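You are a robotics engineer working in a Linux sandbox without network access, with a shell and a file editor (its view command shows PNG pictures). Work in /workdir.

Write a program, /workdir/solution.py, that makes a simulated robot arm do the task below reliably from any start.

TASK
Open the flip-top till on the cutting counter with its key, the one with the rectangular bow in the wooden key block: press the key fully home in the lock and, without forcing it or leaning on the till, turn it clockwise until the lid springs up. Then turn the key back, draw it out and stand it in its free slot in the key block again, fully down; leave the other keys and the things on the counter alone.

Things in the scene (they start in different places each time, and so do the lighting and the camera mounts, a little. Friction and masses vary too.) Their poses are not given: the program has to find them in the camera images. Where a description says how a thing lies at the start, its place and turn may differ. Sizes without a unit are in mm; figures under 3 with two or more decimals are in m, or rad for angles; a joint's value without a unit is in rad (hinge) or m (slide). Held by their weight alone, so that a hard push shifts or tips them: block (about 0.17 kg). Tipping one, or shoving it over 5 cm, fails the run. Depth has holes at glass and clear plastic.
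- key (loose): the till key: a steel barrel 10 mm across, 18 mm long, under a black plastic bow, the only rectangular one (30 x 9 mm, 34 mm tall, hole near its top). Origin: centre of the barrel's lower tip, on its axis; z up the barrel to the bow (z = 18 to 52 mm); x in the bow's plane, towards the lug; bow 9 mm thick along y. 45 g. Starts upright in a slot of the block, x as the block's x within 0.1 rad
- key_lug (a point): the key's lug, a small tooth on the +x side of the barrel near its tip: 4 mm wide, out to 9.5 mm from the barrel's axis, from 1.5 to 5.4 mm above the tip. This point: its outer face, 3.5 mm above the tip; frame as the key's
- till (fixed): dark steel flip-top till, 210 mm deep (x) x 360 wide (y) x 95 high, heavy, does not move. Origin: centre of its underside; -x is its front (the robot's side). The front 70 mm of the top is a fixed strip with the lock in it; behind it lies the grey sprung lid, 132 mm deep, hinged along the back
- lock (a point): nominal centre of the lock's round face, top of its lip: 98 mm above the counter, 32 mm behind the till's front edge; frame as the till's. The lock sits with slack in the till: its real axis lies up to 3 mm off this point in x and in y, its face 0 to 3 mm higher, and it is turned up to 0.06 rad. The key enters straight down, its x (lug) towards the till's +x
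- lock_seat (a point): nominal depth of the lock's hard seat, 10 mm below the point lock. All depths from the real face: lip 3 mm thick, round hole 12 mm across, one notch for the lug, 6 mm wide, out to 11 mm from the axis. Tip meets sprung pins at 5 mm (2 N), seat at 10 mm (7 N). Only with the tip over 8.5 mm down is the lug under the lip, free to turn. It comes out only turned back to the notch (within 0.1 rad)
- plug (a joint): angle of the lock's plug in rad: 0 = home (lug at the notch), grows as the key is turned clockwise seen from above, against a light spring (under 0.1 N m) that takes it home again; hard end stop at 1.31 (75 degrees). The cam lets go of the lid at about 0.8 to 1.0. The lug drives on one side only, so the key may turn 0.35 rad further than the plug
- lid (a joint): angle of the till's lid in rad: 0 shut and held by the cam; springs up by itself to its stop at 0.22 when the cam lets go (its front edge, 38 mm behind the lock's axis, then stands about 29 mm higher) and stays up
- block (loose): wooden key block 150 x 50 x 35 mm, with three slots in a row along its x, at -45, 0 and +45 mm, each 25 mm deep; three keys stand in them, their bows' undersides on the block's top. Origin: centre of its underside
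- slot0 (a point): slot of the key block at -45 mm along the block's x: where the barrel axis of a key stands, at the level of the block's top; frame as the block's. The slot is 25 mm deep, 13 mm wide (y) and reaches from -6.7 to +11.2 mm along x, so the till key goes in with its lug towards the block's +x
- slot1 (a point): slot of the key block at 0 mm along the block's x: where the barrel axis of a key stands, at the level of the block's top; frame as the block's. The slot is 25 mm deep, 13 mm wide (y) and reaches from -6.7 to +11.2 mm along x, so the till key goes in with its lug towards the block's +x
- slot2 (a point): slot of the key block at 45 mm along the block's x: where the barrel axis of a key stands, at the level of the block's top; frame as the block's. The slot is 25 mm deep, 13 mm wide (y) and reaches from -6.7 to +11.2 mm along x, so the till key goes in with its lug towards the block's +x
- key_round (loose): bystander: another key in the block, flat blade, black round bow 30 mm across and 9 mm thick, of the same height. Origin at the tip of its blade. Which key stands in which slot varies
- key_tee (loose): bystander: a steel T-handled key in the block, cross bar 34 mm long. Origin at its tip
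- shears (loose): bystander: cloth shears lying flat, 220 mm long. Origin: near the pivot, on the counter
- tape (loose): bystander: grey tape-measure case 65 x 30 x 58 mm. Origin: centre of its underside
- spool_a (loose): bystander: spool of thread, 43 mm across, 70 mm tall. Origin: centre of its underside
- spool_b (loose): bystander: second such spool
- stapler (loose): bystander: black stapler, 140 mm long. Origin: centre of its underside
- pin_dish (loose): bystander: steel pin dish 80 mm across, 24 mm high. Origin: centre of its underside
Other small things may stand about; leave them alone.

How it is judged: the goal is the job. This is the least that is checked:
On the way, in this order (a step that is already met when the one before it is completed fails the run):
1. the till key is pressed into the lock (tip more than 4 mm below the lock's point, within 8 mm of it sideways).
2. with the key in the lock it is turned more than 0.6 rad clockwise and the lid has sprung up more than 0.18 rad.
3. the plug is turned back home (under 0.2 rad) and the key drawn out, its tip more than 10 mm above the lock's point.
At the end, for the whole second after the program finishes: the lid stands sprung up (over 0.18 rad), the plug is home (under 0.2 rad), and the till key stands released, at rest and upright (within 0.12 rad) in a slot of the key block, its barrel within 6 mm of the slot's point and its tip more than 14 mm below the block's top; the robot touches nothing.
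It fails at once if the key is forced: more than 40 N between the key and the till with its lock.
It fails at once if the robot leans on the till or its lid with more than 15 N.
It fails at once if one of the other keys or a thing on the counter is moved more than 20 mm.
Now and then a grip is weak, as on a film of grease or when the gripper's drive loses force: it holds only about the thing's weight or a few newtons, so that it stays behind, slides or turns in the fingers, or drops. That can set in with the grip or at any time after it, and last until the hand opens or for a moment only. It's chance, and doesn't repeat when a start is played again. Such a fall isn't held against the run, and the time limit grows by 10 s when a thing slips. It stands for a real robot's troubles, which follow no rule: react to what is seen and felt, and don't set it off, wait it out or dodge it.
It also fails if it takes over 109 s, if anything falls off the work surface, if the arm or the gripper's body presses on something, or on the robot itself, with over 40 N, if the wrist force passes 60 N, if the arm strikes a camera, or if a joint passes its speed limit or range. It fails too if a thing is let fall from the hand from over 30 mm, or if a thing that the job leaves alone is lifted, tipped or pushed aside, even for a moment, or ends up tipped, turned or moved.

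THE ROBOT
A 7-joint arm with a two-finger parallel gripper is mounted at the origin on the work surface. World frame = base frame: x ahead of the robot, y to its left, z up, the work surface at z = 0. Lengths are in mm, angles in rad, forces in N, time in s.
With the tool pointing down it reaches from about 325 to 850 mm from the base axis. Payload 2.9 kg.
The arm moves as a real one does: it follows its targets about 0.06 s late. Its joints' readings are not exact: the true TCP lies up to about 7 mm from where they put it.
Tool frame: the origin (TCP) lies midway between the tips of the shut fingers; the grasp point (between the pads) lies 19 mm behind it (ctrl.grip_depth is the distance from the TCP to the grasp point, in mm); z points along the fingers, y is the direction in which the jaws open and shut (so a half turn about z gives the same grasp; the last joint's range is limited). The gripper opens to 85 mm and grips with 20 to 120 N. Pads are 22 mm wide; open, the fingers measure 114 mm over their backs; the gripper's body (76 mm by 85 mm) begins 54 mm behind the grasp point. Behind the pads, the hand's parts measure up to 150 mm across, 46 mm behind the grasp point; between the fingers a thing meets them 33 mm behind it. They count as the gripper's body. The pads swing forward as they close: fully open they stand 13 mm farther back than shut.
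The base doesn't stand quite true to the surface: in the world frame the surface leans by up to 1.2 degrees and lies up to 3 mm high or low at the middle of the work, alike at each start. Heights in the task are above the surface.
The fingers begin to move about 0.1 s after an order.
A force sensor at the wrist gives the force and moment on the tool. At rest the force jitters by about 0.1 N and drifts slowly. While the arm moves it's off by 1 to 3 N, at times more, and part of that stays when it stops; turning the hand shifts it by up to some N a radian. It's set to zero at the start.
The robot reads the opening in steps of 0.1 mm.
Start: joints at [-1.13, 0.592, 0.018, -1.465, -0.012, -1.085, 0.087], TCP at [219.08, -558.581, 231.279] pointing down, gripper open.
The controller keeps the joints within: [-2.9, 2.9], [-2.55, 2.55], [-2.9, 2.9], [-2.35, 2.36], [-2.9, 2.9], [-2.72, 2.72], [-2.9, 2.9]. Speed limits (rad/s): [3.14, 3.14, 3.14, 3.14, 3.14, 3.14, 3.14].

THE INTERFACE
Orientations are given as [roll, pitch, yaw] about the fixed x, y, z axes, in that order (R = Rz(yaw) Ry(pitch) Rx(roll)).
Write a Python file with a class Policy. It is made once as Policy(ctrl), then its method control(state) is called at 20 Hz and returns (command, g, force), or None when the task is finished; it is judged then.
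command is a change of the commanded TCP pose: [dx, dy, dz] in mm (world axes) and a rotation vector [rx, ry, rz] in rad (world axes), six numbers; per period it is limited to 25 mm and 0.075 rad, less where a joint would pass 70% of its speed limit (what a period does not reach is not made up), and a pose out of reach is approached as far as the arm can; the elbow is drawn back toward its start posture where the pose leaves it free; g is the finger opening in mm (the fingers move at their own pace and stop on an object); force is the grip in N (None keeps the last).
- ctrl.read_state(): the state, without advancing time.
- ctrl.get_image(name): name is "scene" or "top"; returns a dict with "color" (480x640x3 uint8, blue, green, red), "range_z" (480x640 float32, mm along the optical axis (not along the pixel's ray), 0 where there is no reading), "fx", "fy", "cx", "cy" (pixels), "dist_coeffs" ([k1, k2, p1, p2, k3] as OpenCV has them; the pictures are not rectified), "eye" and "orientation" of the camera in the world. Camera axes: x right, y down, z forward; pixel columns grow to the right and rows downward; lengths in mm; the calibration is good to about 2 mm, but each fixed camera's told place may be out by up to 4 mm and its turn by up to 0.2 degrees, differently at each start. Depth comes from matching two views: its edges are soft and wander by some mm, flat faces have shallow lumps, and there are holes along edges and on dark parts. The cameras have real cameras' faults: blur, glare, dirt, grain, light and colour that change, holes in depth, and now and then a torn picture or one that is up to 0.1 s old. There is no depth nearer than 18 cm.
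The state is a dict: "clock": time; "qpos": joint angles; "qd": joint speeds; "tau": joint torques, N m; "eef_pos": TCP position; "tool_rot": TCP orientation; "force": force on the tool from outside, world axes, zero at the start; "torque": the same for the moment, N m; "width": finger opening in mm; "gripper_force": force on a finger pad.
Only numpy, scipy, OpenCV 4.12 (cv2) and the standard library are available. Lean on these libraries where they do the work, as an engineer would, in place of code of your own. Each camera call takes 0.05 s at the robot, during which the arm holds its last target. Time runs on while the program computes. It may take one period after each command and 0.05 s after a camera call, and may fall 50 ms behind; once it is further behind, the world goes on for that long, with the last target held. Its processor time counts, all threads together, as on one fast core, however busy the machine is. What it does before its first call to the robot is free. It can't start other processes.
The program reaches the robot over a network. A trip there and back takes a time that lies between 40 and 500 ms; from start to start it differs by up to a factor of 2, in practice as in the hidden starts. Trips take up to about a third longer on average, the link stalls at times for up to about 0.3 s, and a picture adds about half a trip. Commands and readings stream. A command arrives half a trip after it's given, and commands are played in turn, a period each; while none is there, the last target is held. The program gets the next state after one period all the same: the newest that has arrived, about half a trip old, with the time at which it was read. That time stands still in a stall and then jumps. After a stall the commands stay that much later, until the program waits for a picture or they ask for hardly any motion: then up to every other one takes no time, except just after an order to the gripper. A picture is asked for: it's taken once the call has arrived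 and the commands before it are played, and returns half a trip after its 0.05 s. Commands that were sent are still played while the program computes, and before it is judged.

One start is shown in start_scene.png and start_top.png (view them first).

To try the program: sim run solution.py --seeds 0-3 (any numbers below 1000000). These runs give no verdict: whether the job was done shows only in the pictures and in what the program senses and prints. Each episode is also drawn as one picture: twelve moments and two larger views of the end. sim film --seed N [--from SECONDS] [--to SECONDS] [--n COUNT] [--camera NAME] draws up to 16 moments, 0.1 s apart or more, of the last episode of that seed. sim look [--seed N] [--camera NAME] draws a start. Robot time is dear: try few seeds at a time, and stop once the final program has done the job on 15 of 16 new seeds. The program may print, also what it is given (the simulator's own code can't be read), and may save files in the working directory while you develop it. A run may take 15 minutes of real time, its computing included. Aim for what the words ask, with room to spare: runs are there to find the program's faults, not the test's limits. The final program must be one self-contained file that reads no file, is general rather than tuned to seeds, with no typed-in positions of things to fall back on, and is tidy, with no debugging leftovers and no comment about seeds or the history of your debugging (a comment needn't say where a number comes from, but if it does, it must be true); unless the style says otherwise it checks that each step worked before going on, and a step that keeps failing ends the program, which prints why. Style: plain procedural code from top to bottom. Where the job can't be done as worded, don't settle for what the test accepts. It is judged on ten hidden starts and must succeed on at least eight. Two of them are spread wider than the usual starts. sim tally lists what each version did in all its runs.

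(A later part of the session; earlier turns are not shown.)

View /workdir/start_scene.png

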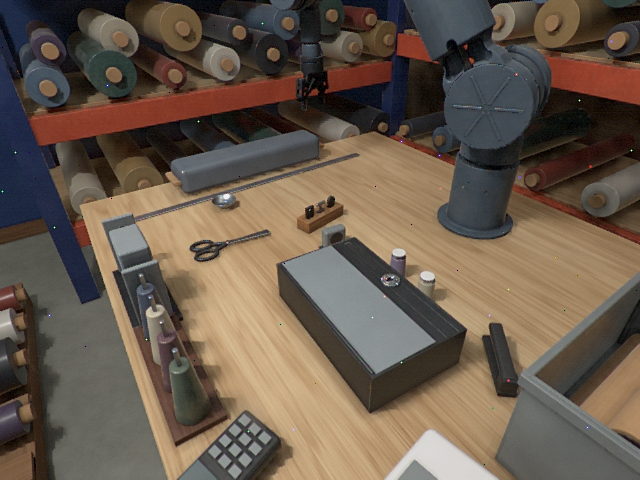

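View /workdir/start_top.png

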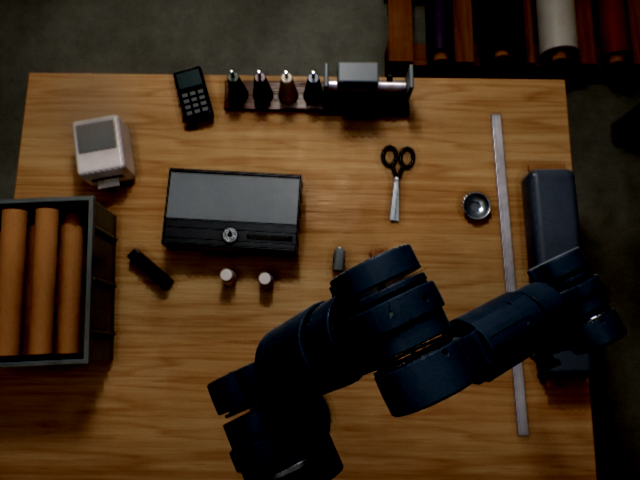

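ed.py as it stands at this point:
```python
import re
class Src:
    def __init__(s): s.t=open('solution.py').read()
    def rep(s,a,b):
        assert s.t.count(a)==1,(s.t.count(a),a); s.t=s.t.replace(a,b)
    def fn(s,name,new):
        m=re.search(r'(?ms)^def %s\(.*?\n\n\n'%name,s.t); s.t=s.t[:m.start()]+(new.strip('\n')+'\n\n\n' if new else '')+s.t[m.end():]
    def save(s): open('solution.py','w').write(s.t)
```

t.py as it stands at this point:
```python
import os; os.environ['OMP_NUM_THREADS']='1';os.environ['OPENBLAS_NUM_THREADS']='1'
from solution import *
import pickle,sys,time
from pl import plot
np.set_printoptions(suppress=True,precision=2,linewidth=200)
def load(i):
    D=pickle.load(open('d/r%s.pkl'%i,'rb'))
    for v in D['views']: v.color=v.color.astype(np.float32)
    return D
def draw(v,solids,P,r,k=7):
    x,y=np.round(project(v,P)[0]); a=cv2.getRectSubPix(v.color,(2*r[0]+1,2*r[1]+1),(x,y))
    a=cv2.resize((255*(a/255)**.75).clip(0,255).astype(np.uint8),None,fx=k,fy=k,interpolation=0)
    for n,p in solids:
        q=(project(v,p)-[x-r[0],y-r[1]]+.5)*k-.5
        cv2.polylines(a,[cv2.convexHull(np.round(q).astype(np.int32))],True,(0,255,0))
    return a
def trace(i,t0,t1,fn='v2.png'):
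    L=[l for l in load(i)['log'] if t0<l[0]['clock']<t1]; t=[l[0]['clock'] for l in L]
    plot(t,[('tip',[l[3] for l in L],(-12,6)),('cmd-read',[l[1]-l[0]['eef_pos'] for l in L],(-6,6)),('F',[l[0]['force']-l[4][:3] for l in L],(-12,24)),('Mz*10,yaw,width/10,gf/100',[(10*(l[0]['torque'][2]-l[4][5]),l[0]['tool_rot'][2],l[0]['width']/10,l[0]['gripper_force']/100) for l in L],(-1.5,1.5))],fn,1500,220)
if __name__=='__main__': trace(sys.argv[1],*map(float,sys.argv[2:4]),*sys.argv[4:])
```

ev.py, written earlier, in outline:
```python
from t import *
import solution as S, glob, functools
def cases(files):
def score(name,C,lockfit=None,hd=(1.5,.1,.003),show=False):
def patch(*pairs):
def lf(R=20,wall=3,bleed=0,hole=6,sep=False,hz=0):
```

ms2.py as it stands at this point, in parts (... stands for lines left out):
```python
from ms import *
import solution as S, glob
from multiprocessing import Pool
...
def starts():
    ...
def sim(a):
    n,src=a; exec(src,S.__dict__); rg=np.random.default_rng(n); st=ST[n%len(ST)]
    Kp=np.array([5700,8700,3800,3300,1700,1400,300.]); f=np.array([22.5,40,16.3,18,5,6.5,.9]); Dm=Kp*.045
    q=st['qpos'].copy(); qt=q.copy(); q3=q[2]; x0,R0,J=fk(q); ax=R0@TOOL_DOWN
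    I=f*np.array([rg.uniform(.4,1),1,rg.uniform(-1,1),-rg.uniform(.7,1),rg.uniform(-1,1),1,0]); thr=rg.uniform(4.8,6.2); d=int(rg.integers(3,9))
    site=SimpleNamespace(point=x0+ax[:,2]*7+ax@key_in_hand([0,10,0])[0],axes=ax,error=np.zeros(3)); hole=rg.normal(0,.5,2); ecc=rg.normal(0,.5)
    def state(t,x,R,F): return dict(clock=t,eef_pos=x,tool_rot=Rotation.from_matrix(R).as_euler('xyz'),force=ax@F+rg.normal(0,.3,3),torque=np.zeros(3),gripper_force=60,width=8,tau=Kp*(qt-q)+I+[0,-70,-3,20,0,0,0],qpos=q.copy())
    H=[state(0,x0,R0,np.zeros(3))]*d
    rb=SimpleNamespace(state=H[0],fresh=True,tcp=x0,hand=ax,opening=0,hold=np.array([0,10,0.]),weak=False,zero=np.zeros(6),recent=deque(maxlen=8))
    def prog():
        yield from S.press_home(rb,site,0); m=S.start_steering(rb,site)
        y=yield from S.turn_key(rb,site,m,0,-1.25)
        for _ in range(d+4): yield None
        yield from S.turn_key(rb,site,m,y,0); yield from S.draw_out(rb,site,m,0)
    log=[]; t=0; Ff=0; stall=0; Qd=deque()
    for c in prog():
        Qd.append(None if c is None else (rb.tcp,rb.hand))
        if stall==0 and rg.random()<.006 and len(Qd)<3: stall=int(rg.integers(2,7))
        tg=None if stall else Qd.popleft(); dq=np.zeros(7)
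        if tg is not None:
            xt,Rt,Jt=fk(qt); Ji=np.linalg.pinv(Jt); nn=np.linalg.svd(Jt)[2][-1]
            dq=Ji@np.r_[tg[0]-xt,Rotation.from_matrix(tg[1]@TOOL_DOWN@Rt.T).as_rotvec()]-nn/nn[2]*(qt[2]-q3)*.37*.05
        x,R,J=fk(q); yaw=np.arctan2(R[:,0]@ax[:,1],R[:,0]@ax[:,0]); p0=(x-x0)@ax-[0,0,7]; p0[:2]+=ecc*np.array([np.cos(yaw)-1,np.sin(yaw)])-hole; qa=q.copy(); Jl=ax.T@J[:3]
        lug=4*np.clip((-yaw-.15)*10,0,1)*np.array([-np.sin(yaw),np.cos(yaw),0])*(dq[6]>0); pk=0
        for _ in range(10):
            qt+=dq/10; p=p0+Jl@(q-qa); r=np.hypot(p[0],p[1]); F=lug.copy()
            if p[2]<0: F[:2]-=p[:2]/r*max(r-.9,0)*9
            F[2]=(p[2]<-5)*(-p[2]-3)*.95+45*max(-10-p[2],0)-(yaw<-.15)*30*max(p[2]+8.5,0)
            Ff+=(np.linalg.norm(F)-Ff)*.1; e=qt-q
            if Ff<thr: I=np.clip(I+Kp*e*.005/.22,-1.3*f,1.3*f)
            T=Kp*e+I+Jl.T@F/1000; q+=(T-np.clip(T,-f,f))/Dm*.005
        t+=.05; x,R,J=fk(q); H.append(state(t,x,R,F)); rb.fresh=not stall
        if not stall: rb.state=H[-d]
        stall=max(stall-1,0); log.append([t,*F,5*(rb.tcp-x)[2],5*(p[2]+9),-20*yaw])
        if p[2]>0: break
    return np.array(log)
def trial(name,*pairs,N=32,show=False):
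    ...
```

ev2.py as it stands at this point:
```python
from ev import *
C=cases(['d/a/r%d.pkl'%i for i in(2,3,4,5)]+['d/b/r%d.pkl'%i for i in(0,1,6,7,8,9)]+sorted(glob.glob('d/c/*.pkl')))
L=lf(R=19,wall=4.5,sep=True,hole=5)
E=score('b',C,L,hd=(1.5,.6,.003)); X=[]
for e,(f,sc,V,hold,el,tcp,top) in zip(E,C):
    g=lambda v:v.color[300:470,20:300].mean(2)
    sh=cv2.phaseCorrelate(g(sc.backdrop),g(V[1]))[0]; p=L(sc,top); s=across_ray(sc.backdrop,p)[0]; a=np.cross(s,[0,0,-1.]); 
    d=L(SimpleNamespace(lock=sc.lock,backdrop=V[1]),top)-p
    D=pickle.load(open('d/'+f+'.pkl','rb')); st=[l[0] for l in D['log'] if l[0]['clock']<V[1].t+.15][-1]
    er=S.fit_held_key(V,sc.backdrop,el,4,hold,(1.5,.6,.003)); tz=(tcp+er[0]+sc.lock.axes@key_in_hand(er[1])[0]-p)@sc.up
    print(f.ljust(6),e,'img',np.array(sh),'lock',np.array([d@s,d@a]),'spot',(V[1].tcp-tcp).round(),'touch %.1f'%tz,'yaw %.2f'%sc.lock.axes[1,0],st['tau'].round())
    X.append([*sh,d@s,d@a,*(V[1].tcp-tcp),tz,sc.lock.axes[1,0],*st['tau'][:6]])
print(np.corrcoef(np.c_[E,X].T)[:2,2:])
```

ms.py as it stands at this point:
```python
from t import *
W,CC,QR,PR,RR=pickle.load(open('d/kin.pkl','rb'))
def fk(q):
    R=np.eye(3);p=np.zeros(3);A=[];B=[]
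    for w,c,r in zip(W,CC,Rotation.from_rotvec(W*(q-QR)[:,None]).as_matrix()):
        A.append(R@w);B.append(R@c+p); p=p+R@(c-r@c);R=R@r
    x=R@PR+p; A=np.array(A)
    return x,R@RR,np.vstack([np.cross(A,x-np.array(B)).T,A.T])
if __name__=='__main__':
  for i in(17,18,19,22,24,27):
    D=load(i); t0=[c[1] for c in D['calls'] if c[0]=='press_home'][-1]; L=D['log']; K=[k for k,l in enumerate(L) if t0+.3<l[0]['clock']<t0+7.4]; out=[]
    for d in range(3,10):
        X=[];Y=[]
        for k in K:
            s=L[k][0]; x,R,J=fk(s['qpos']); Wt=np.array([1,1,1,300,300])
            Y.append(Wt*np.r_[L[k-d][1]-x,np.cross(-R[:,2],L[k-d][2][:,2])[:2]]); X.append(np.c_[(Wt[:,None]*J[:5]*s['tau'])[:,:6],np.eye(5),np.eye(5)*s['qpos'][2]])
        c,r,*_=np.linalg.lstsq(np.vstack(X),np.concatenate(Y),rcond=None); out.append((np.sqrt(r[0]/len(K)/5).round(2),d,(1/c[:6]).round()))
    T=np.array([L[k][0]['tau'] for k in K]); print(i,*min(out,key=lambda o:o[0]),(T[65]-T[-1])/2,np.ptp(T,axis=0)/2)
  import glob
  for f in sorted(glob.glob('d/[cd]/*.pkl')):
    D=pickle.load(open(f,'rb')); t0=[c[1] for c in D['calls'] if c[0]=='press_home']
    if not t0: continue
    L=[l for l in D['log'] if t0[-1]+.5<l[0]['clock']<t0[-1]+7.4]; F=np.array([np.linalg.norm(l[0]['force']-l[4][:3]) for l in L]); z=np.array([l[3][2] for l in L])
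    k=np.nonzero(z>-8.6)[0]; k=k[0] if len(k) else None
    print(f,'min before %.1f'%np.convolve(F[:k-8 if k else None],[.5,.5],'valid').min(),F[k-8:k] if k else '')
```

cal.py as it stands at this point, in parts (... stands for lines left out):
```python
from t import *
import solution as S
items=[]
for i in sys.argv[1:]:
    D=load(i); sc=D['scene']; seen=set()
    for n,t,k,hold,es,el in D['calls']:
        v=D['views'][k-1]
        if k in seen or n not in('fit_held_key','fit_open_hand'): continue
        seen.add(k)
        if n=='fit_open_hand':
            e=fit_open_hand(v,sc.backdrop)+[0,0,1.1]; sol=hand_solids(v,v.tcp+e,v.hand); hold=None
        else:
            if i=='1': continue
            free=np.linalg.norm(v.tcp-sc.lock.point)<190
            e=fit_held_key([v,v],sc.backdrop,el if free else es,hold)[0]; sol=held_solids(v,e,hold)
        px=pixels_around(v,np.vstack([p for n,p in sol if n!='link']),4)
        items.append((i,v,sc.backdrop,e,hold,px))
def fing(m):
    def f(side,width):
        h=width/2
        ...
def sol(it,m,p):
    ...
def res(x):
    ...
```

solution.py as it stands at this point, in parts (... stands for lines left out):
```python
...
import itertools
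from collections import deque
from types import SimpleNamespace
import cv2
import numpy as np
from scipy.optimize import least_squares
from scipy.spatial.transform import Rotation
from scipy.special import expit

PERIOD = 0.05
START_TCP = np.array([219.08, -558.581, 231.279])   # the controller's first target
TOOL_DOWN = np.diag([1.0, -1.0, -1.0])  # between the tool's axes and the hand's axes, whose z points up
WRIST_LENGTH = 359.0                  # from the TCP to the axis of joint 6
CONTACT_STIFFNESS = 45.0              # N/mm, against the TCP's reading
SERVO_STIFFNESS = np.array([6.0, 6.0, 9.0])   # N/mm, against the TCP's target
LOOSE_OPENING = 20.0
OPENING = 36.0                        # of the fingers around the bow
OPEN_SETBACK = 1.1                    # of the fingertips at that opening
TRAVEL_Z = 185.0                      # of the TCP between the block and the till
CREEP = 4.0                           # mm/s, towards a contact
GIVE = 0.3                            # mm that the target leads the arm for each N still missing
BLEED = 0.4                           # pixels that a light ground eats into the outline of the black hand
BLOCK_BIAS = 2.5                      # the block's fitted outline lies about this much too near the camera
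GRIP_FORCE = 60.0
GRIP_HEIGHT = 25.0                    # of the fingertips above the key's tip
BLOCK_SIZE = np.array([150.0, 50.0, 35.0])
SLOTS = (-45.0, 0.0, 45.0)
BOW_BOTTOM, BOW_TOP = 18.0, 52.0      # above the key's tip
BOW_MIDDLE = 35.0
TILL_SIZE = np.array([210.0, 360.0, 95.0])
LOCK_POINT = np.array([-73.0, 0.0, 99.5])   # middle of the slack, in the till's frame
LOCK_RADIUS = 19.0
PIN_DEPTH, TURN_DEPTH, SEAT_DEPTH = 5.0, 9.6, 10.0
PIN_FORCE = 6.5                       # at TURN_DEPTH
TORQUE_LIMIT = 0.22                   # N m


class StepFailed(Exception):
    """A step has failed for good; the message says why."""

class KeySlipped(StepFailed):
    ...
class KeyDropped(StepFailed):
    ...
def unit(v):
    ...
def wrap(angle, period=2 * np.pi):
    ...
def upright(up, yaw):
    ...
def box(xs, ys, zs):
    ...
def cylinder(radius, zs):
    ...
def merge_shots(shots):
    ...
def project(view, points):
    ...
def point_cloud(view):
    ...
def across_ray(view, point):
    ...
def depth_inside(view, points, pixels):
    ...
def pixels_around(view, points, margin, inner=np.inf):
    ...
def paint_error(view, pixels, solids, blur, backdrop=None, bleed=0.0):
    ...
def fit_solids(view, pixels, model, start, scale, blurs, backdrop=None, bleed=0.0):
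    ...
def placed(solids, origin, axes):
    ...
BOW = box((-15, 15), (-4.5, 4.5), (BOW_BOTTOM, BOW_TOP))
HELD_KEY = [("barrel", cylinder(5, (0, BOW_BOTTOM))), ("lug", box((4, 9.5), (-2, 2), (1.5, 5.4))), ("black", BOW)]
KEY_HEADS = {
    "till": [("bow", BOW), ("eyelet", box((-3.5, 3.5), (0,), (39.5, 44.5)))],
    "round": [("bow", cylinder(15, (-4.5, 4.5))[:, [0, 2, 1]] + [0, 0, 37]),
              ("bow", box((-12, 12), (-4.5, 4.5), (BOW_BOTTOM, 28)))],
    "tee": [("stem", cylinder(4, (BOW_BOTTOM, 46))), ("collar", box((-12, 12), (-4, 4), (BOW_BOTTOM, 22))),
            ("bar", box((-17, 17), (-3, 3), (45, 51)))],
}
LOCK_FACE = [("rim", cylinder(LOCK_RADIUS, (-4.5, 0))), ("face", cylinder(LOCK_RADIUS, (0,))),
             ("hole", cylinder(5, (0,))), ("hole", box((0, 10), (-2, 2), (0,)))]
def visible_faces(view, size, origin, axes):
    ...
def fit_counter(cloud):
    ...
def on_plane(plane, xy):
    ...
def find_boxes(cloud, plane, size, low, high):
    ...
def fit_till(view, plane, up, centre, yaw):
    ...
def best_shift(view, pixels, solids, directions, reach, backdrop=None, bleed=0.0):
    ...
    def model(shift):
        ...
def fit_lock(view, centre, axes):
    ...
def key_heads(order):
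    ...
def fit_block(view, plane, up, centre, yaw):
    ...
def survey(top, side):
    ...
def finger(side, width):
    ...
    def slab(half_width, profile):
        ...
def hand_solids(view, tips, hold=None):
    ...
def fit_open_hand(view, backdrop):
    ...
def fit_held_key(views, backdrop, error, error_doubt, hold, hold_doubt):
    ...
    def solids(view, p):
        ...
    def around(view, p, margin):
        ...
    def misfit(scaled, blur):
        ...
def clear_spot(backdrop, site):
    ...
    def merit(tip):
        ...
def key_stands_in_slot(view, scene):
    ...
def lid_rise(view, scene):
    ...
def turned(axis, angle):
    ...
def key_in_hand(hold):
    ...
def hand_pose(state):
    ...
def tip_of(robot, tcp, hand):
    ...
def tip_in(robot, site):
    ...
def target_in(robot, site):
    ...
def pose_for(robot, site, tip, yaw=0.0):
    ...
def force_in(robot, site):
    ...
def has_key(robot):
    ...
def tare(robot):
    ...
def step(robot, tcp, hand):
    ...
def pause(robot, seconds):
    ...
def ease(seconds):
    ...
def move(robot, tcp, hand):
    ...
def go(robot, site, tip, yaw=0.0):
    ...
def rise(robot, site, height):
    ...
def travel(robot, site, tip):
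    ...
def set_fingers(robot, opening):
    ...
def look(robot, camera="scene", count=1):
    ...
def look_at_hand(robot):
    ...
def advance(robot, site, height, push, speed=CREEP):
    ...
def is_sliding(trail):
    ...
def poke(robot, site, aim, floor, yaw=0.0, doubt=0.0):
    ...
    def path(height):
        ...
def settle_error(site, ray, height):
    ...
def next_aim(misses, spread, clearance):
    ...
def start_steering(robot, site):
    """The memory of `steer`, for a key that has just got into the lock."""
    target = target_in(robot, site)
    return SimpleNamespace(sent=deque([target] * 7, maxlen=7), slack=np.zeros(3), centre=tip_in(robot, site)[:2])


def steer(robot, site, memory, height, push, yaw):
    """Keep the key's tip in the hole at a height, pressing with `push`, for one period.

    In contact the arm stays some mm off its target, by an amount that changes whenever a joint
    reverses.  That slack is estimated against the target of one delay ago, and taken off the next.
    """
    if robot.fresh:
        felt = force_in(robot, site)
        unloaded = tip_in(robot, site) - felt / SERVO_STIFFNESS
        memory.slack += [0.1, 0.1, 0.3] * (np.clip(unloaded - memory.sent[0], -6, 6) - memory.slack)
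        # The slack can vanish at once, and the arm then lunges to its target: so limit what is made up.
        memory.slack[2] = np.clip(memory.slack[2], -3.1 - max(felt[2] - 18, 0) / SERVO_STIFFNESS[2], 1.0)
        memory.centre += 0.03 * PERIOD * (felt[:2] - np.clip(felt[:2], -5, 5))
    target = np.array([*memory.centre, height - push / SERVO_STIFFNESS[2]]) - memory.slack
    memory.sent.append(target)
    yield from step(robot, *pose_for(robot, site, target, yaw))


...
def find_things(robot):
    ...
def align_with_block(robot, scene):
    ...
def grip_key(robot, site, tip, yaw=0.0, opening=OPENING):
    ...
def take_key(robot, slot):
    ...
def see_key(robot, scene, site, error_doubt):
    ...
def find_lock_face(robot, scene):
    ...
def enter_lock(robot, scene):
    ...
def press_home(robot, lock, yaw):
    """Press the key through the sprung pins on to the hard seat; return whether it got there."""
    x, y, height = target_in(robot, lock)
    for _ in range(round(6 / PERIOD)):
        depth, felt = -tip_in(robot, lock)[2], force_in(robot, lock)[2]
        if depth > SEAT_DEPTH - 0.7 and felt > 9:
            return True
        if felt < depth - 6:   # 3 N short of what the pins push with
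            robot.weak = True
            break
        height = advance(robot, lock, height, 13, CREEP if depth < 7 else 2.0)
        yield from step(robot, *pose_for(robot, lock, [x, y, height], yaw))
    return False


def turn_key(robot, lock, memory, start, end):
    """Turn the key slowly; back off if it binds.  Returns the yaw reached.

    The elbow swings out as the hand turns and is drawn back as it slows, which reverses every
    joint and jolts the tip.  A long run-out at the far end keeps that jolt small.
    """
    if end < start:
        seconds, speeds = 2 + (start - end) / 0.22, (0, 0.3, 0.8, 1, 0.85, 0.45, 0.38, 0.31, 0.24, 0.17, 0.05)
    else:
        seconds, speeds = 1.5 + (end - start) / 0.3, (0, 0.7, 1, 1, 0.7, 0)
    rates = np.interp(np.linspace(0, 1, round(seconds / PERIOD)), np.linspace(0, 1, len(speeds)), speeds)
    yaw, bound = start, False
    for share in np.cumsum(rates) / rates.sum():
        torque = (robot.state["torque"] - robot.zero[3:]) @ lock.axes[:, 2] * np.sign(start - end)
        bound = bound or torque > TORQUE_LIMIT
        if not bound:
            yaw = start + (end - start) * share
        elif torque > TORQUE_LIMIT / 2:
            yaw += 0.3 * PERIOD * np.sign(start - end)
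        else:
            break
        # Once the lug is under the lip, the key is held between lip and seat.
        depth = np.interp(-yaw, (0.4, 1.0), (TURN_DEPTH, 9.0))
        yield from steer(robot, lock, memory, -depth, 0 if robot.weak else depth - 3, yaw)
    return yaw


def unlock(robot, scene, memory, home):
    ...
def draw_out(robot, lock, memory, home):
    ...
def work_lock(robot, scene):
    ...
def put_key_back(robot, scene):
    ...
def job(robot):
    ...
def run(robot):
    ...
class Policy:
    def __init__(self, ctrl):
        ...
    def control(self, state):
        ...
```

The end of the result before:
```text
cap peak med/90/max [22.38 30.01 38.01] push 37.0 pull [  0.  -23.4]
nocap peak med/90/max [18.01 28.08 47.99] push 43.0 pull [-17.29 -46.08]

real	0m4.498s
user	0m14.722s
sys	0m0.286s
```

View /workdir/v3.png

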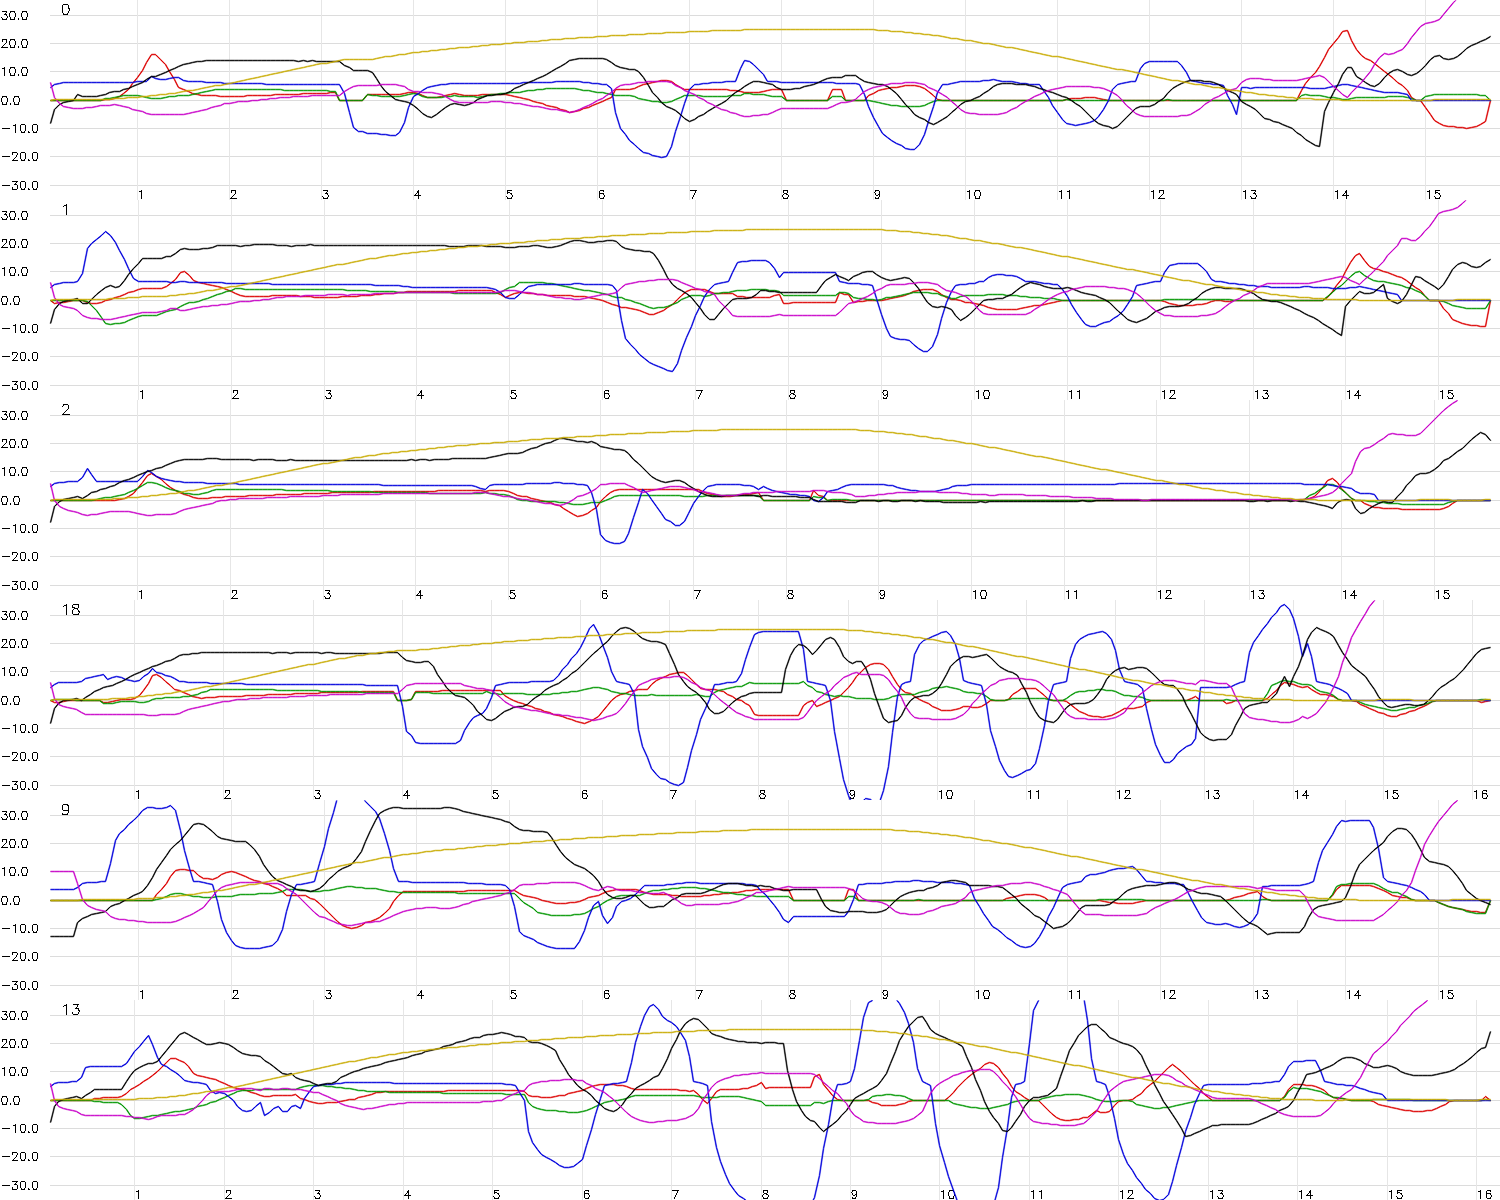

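```bash
cd /workdir; sed -i 's/H=\[state(0,x0,R0,np.zeros(3))\]/H=[state(0,x0,R0,np.array([0,0,4.]))]/' ms2.py; cat > ms3.py <<'E'
from ms2 import *
def P(K=14,a=.3,al=.1,dep=(10.1,10.1),push=10,n=7,lo=-7.5,hi=1,side=None,Kl=6,T=.22,Tb=.3):
    p=[(CAP+', 1.0)','%s,%s)'%(lo,hi)),('[6.0, 6.0, 9.0]','[%s,%s,%s]'%(Kl,Kl,K)),('[0.1, 0.1, 0.3]','[%s,%s,%s]'%(al,al,a)),('(TURN_DEPTH, 9.0)',str(dep)),('else depth - 3','else %s'%push),('[target] * 7, maxlen=7','[target]*%d,maxlen=%d'%(n,n)),('-6, 6) - memory','-9,9) - memory'),('/ 0.22,','/ %s,'%T),('start) / 0.3,','start) / %s,'%Tb)]
    if side: p+=[('[*memory.centre, height','[*(memory.centre+np.array(%s)),height'%side),('0.03 * PERIOD','0*PERIOD')]
    return p
if __name__=='__main__':
    trial('cap'); trial('nocap',(CAP,'-6'))
    for k in [{},dict(push=8),dict(push=12),dict(a=.5),dict(a=.2),dict(K=18),dict(n=6),dict(n=8,a=.5),dict(hi=0),dict(al=.2),dict(al=.03),dict(T=.16),dict(Tb=.2),dict(dep=(9.6,9.6),push=6.5),dict(dep=(9.6,9),push=6),dict(dep=(9.5,9.2),push=6,side=[0,2.2]),dict(dep=(9.5,9.2),push=6,side=[0,-2.2]),dict(dep=(9.5,9.2),push=6,side=[-2.2,0])]: trial(k,*P(**k),show=not k,N=48)
E
time python3 ms3.py
```

View /workdir/v3.png

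```text
cap peak med/90/max [32.9  40.93 43.51] push 43.0 pull [0. 0.]
nocap peak med/90/max [21.47 39.43 65.92] push 65.0 pull [-10.5  -29.99]
{} peak med/90/max [35.18 42.81 68.79] push 68.0 pull [  0.   -18.03]
{'push': 8} peak med/90/max [33.47 41.16 81.58] push 81.0 pull [  0.   -28.69]
{'push': 12} peak med/90/max [36.64 44.39 62.68] push 62.0 pull [  0.   -17.49]
{'a': 0.5} peak med/90/max [36.88 58.11 76.63] push 76.0 pull [  0.   -48.31]
{'a': 0.2} peak med/90/max [35.88 40.51 45.07] push 45.0 pull [  0.   -13.84]
{'K': 18} peak med/90/max [35.73 39.91 45.22] push 45.0 pull [  0.  -13.2]
{'n': 6} peak med/90/max [36.11 59.9  74.73] push 74.0 pull [  0.   -60.28]
{'n': 8, 'a': 0.5} peak med/90/max [36.73 54.55 63.44] push 63.0 pull [  0.   -39.91]
{'hi': 0} peak med/90/max [35.18 42.81 71.08] push 70.0 pull [  0.   -28.78]
{'al': 0.2} peak med/90/max [34.43 51.3  83.21] push 82.0 pull [  0.   -30.88]
{'al': 0.03} peak med/90/max [39.6  44.86 56.91] push 57.0 pull [  0.   -18.51]
{'T': 0.16} peak med/90/max [33.93 44.44 52.82] push 53.0 pull [  0. -15.]
{'Tb': 0.2} peak med/90/max [35.18 42.81 68.79] push 68.0 pull [  0.   -26.05]
{'dep': (9.6, 9.6), 'push': 6.5} peak med/90/max [23.84 31.92 71.26] push 69.0 pull [  0.   -32.31]
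{'dep': (9.6, 9), 'push': 6} peak med/90/max [20.   28.57 46.73] push 46.0 pull [-10.02 -18.99]
{'dep': (9.5, 9.2), 'push': 6, 'side': [0, 2.2]} peak med/90/max [22.48 34.01 61.96] push 61.0 pull [  0.   -26.24]
{'dep': (9.5, 9.2), 'push': 6, 'side': [0, -2.2]} peak med/90/max [22.   33.85 54.36] push 52.0 pull [  0.  -24.1]
{'dep': (9.5, 9.2), 'push': 6, 'side': [-2.2, 0]} peak med/90/max [44.03 51.86 72.23] push 71.0 pull [-18.76 -51.58]

real	0m58.179s
user	3m47.327s
sys	0m1.034s
```

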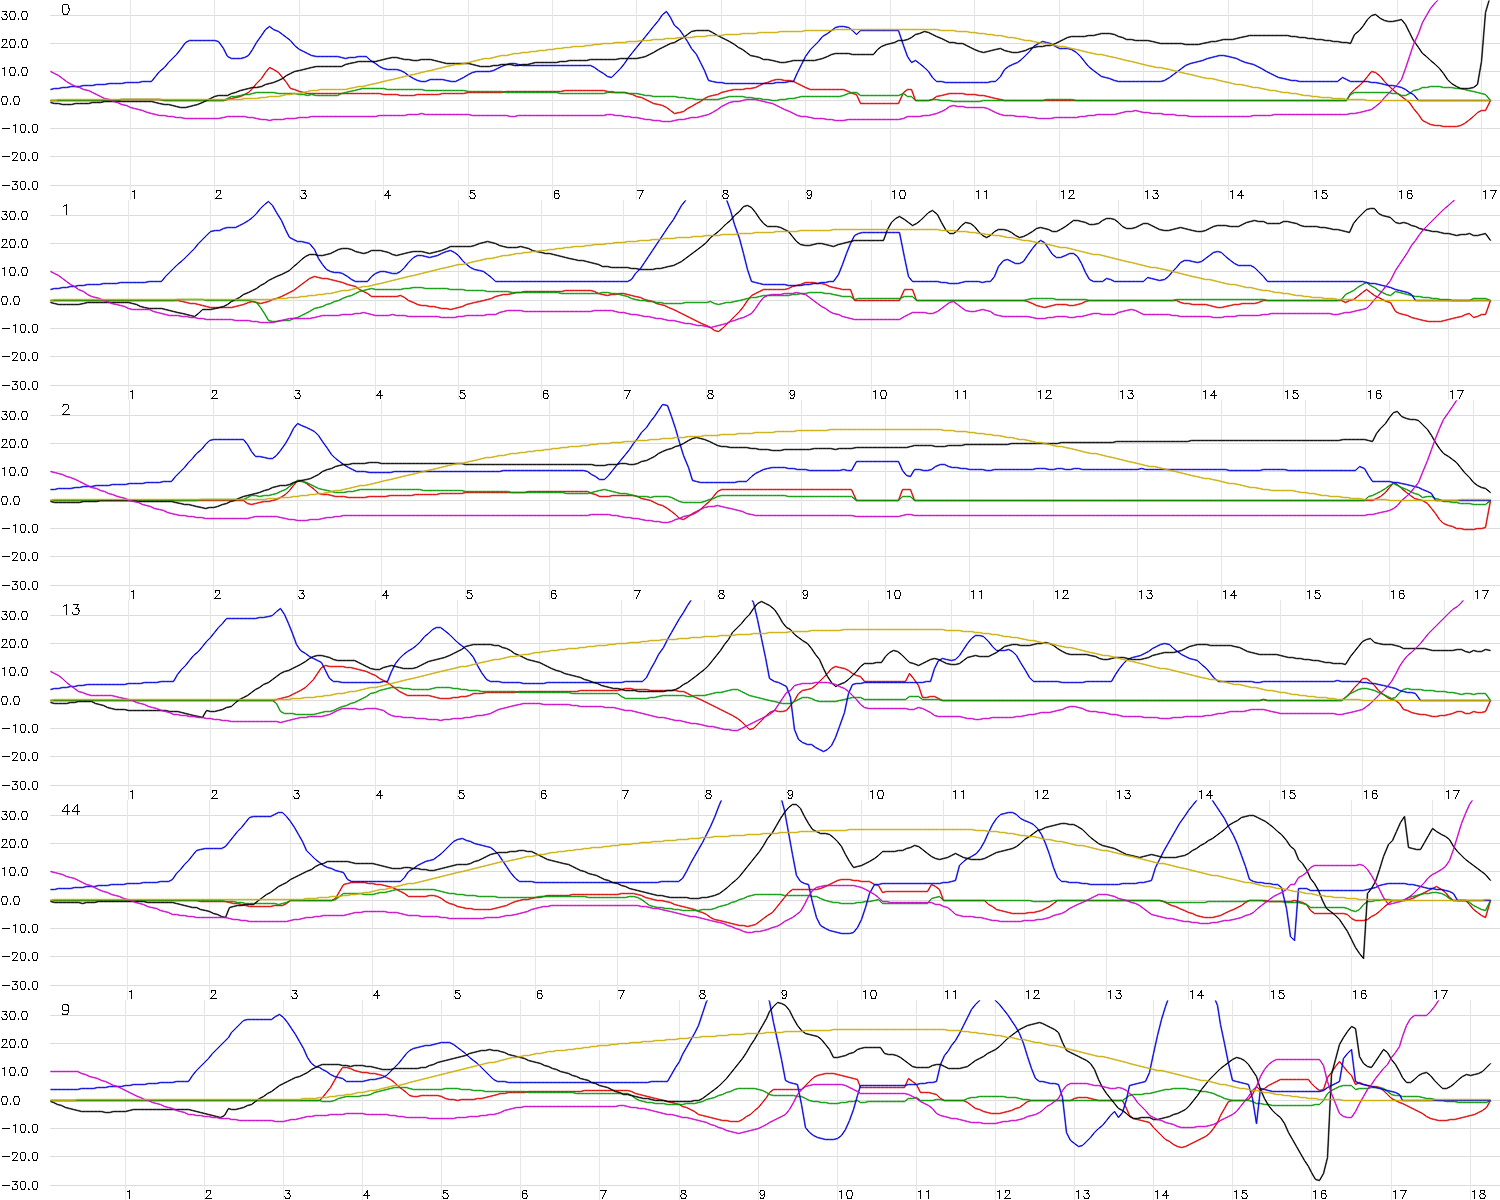

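```bash
cd /workdir; python3 - <<'E'
t=open('ms2.py').read()
t=t.replace("Dm=Kp*.045","Kp=Kp*rg.uniform(.9,1.1,7); f=f*rg.uniform(.9,1.1,7); Dm=Kp*.045").replace("rg.integers(3,9)","rg.integers(3,8)")
t=t.replace("        if p[2]>0: break\n","        if p[2]>0: break\n        if t<8 and -.2<yaw<-.08 and p[2]>-8.7: log[-1][1]=45\n")
open('ms2.py','w').write(t)
E
cat > ms4.py <<'E'
from ms2 import *
N0=dict(K=(15,3),a=(.22,.06),ad=(.2,.06),al=(.1,.03),Kl=(6,1.5),d0=(9.5,.2),d1=(8.9,.3),d2=(9.2,.3),p0=(6,1.5),p1=(5,2),hi=(.5,.4),leak=(.1,.1),th=(4.5,1),n=(8,1.5),s1=(.3,.1),s2=(.8,.15),s4=(.85,.15),s5=(.45,.08),s7=(.33,.06),s9=(.2,.06),vs=(2,.4))
T0=open('solution.py').read()
def src(x):
    k=SimpleNamespace(**dict(zip(N0,map(float,x)))); n=max(int(round(k.n)),3); t=T0
    for a,b in [(CAP+', 1.0)','-7.5,%s)\n        if np.linalg.norm(felt)<%s: memory.slack*=1-%s'%(k.hi,k.th,np.clip(k.leak,0,1))),('[6.0, 6.0, 9.0]','[%s,%s,%s]'%(k.Kl,k.Kl,k.K)),('[0.1, 0.1, 0.3]','[%s,%s,%s if (unloaded-memory.sent[0]-memory.slack)[2]<0 else %s]'%(abs(k.al),abs(k.al),k.a,k.ad)),
      ('np.interp(-yaw, (0.4, 1.0), (TURN_DEPTH, 9.0))','np.interp(-yaw,(.2,.8),(%s,%s if end<start else %s)); push=np.interp(-yaw,(.2,.8),(%s,%s)) if end<start else 6'%(k.d0,k.d1,k.d2,k.p0,k.p1)),('else depth - 3','else push'),('[target] * 7, maxlen=7','[target]*%d,maxlen=%d'%(n,n)),('-6, 6) - memory','-9,9) - memory'),
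      ('(0, 0.3, 0.8, 1, 0.85, 0.45, 0.38, 0.31, 0.24, 0.17, 0.05)',str([abs(v) for v in(0,k.s1,k.s2,1,k.s4,k.s5,(k.s5+k.s7)/2,k.s7,(k.s7+k.s9)/2,k.s9,.05)])),('/ 0.22,','/ 0.18,'),('else 2.0)','else %s)'%np.clip(k.vs,1.3,3))]:
        assert a in t,a; t=t.replace(a,b)
    return t
def peak(a):
    try: return np.linalg.norm(sim(a)[:,1:4],axis=1).max()
    except Exception as e: return 60
if __name__=='__main__':
    m,s=np.array(list(N0.values())).T; rg=np.random.default_rng(0)
    with Pool(4) as p:
        for g in range(16):
            X=m+s*rg.normal(size=(32,len(m))); X[0]=m
            R=np.array(p.map(peak,[(g*24+n,src(x)) for x in X for n in range(24)],chunksize=6)).reshape(32,24)
            c=(R**5).mean(1)**.2; E=X[np.argsort(c)[:8]]; s=.7*s+.3*np.sqrt(((E-m)**2).mean(0)); m=E.mean(0)
            print(g,np.percentile(R[0],[50,90,100]),c.min().round(1),flush=True)
        print(dict(zip(N0,m.round(2).tolist()))); print(np.percentile(p.map(peak,[(1000+n,src(m)) for n in range(200)]),[50,90,98,100]))
E
time python3 ms4.py
```

```text
0 [21.05 27.12 45.42] 21.2
1 [20.18 22.43 29.17] 20.4
2 [19.73 27.06 30.81] 22.7
3 [19.54 22.97 39.5 ] 18.4
4 [20.04 26.87 46.1 ] 22.7
5 [20.49 21.91 27.9 ] 19.3
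6 [20.57 25.66 31.06] 22.6
7 [19.55 26.39 31.3 ] 21.7
8 [21.51 23.98 25.9 ] 19.5
9 [18.58 25.06 31.91] 21.3
10 [21.27 25.08 25.83] 20.5
11 [19.71 24.2  25.86] 19.1
12 [17.92 24.13 45.41] 19.6
13 [19.05 25.22 46.05] 21.7
14 [21.09 24.31 28.44] 21.0
15 [19.76 24.5  29.98] 20.5
{'K': 16.6, 'a': 0.18, 'ad': 0.16, 'al': 0.07, 'Kl': 3.03, 'd0': 9.32, 'd1': 8.58, 'd2': 8.96, 'p0': 3.94, 'p1': 0.79, 'hi': 0.35, 'leak': -0.0, 'th': 2.36, 'n': 8.51, 's1': 0.43, 's2': 0.72, 's4': 0.82, 's5': 0.55, 's7': 0.23, 's9': 0.19, 'vs': 1.21}
[19.71 24.08 27.3  29.17]

real	15m2.981s
user	59m28.229s
sys	0m0.719s
```

```bash
cd /workdir; python3 - <<'E'
from ed import *
s=Src()
s.rep("[6.0, 6.0, 9.0]","[3.0, 3.0, 16.0]")
s.rep("[target] * 7, maxlen=7","[target] * 8, maxlen=8")
s.rep("[0.1, 0.1, 0.3] * (np.clip(unloaded - memory.sent[0], -6, 6) - memory.slack)","[0.07, 0.07, 0.17] * (np.clip(unloaded - memory.sent[0], -8, 8) - memory.slack)")
s.t=re.sub(r"        # The slack can vanish.*\n.*\n","        memory.slack[2] = min(memory.slack[2], 0.35)   # a stuck arm that is sent deep lunges when it comes free\n",s.t)
s.rep("(start - end) / 0.22, (0, 0.3, 0.8, 1, 0.85, 0.45, 0.38, 0.31, 0.24, 0.17, 0.05)","(start - end) / 0.18, (0, 0.4, 0.7, 1, 0.8, 0.55, 0.4, 0.23, 0.21, 0.19, 0.05)")
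s.rep('''        # Once the lug is under the lip, the key is held between lip and seat.
        depth = np.interp(-yaw, (0.4, 1.0), (TURN_DEPTH, 9.0))
        yield from steer(robot, lock, memory, -depth, 0 if robot.weak else depth - 3, yaw)
''','''        # Once the lug is under the lip it may ride there, which leaves the jolt room before the seat.
        riding = np.interp(-yaw, (0.25, 0.8), (0, 1))
        yield from steer(robot, lock, memory, -TURN_DEPTH + riding * (TURN_DEPTH - LIP_DEPTH),
                         0 if robot.weak else PIN_FORCE * (1 - 0.8 * riding), yaw)
''')
s.rep("PIN_DEPTH, TURN_DEPTH, SEAT_DEPTH = 5.0, 9.6, 10.0","PIN_DEPTH, LIP_DEPTH, TURN_DEPTH, SEAT_DEPTH = 5.0, 8.6, 9.4, 10.0   # of the tip below the lock's face")
s.rep("PIN_FORCE = 6.5 ","PIN_FORCE = 5.5 ")
s.rep("CREEP if depth < 7 else 2.0)","CREEP if height > -8.5 else 1.4)")
s.save()
E
python3 -c "
from ms2 import *
trial('new',N=200)"; python3 t.py 25 20 26 v2.png
sed -i 's/px=pixels_around(v,np.vstack.*/px=pixels_around(v,v.tcp+e+(box((-11,11),(-25,25),(0,20)) if hold is None else box((-18,18),(-10,10),(-30,30)))@v.hand.T,3)/' cal.py
cat > cal.py <<'E'
from ev import *
from scipy.sparse import lil_matrix
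C=cases(['d/a/r%d.pkl'%i for i in(2,3,4,5)]+['d/b/r%d.pkl'%i for i in(0,1,6,7,8,9)]+sorted(glob.glob('d/[cd]/*.pkl')))
D=load(26); c=[c for c in D['calls'] if c[0]=='fit_held_key'][0]; C.append(('26',D['scene'],D['views'][c[2]-2:c[2]],c[3],c[5],0,0))
items=[]
for f,sc,V,hold,el,tcp,top in C:
    e,h,_=fit_held_key(V,sc.backdrop,el,4,hold,(1.5,.1,.003)); v=V[1]
    items.append((f,v,sc.backdrop,e,h,pixels_around(v,v.tcp+e+box((-18,18),(-10,10),(-30,30))@v.hand.T,3)))
def fing(m):
    def f(side,width):
        h=width/2
        pad=[(x,side*(h+y),z) for x in(-m[0],m[0]) for y,z in((0,m[1]),(m[2],m[3]),(m[4],37.5),(0,37.5))]
        link=[(x,side*(h+y),z) for x in(-m[5],m[5]) for y,z in((m[10],m[6]),(m[7],m[8]),(m[9],60),(2,75))]
        return [('black',np.array(link)),('black',np.array(pad))]
    return f
def sol(it,m,p):
    i,v,b,e,hold,px=it; S.finger=fing(m); e=e+p[:2]@across_ray(v,v.tcp)
    S.HELD_KEY[2]=('black',np.array([(sx*x,y,z) for sx in(-1,1) for y in(-m[11],m[11]) for x,z in((15-m[12],m[13]),(15,m[13]+m[12]),(15,52))]))
    return hand_solids(v,v.tcp+e,hold+[p[3],0,0])
m0=np.array([10,0,8,1,10,11,44,13,35,45,-5.,4.5,1.5,18]); M=len(m0)
def one(it,m,p): return np.r_[paint_error(it[1],it[5],sol(it,m,p),.22,it[2],.4+p[2]),p[2]*100,p[3]*10]
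def res(x): return np.concatenate([one(it,x[:M],p) for it,p in zip(items,x[M:].reshape(-1,4))]+[(x[:M]-m0)*3])
r=least_squares(res,np.r_[m0,np.zeros(4*len(items))],loss='soft_l1',f_scale=20,max_nfev=14); x=r.x; print(x[:M]); A=[]
P=x[M:].reshape(-1,4); ang=[np.arctan2(*((it[1].eye-it[1].tcp)@it[1].hand)[:2]) for it in items]
for k in np.argsort(ang):
    it=items[k]; print(it[0],'%.2f'%ang[k],it[4],P[k]); A.append(draw(it[1],sol(it,x[:M],P[k]),it[1].tcp+[0,0,0],(16,20),9))
A=A[:6]+A[-6:]
cv2.imwrite('v.png',np.vstack([np.hstack(A[k:k+6]) for k in(0,6)]))
E
time python3 cal.py
```

View /workdir/v.png

View /workdir/v2.png

```text
new peak med/90/max [19.8 25.  30.8] push 31.0 pull [-11.5  -23.62]
[  8.09  -3.63  11.11   6.23  12.13   5.9   17.05  45.72  69.56  48.93 -12.62   3.37   1.16  18.11]
d/r28 0.36 [-2.15 10.24  0.  ] [-0.61 -0.5   0.01 -0.64]
a/r2 0.37 [-0.45 10.26 -0.  ] [-0.56 -0.28 -0.04 -0.58]
d/r23 0.42 [ 0.2  10.15  0.  ] [-0.18 -0.16  0.04 -0.14]
a/r4 0.44 [ 0.82 10.32 -0.  ] [-0.18 -0.12 -0.25 -0.12]
d/r16 0.47 [ 0.23 10.03  0.  ] [-0.05  0.43 -0.22  0.34]
c/r16 0.47 [-1.9  10.15  0.  ] [-0.37 -0.3  -0.17 -0.45]
d/r15 0.49 [ 2.3   8.77 -0.  ] [ 0.1  -0.2   0.07  0.27]
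c/r15 0.49 [ 2.13 10.11 -0.  ] [ 0.06 -0.11 -0.05  0.28]
c/r11 0.49 [-0.01  9.99 -0.  ] [-0.11  0.07 -0.06 -0.12]
d/r25 0.51 [-0.46  9.45  0.  ] [-0.14 -0.05 -0.2  -0.27]
d/r18 0.51 [ 1.07 10.07  0.  ] [0.11 0.08 0.04 0.1 ]
d/r17 0.53 [0.01 9.99 0.  ] [-0.09 -0.23 -0.01 -0.03]
c/r13 0.53 [ 0.42 10.    0.  ] [-0.15 -0.15 -0.03  0.02]
d/r19 0.56 [-0.11 10.12 -0.  ] [-0.11  0.12 -0.04  0.03]
b/r7 0.56 [-2.01 10.77 -0.  ] [ 0.1  -0.08 -0.24  0.1 ]
d/r24 0.61 [ 1.9  10.02 -0.  ] [-0.2  -0.25 -0.16  0.06]
d/r27 0.62 [ 1.01 10.17  0.  ] [-0.32 -0.54  0.1   0.48]
d/r21 0.63 [ 1.57  9.9  -0.  ] [-0.38 -0.57 -0.31 -0.29]
c/r10 0.63 [-1.74  9.53 -0.  ] [ 0.2  -0.57 -0.16  0.35]
b/r0 0.64 [-0.7  10.03 -0.  ] [-0.14 -0.49 -0.    0.04]
a/r5 0.65 [-1.19 10.5  -0.  ] [-0.05 -0.35 -0.22  0.33]
c/r12 0.67 [ 0.4  10.06 -0.  ] [ 0.05 -0.21  0.03  0.27]
b/r6 0.68 [ 0.35  9.76 -0.  ] [-0.95 -0.6  -0.25 -0.42]
a/r3 0.70 [-2.35 10.06 -0.  ] [-0.   -0.3  -0.22  0.32]
d/r22 0.71 [-0.04 10.02 -0.  ] [-0.02 -0.21 -0.13  0.36]
c/r14 0.71 [-4.7   9.95  0.  ] [ 0.03 -0.26 -0.06 -0.12]
d/r20 0.75 [-1.22 10.02 -0.  ] [-0.1  -0.32 -0.27  0.24]
b/r9 0.80 [-3.34  9.81 -0.  ] [-0.23 -1.09 -0.1   0.21]
c/r1 0.81 [-0.28  9.99 -0.  ] [-0.1  -0.99 -0.14  0.14]
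b/r1 0.81 [-2.94  8.5  -0.  ] [-0.05 -0.59 -0.09  0.82]
b/r8 0.84 [-1.52 10.05 -0.  ] [-0.21 -1.09  0.1  -0.09]
26 0.94 [-1.71  9.96  0.  ] [-0.25 -1.36 -0.53  1.62]

real	0m56.043s
user	0m53.069s
sys	0m2.917s
```

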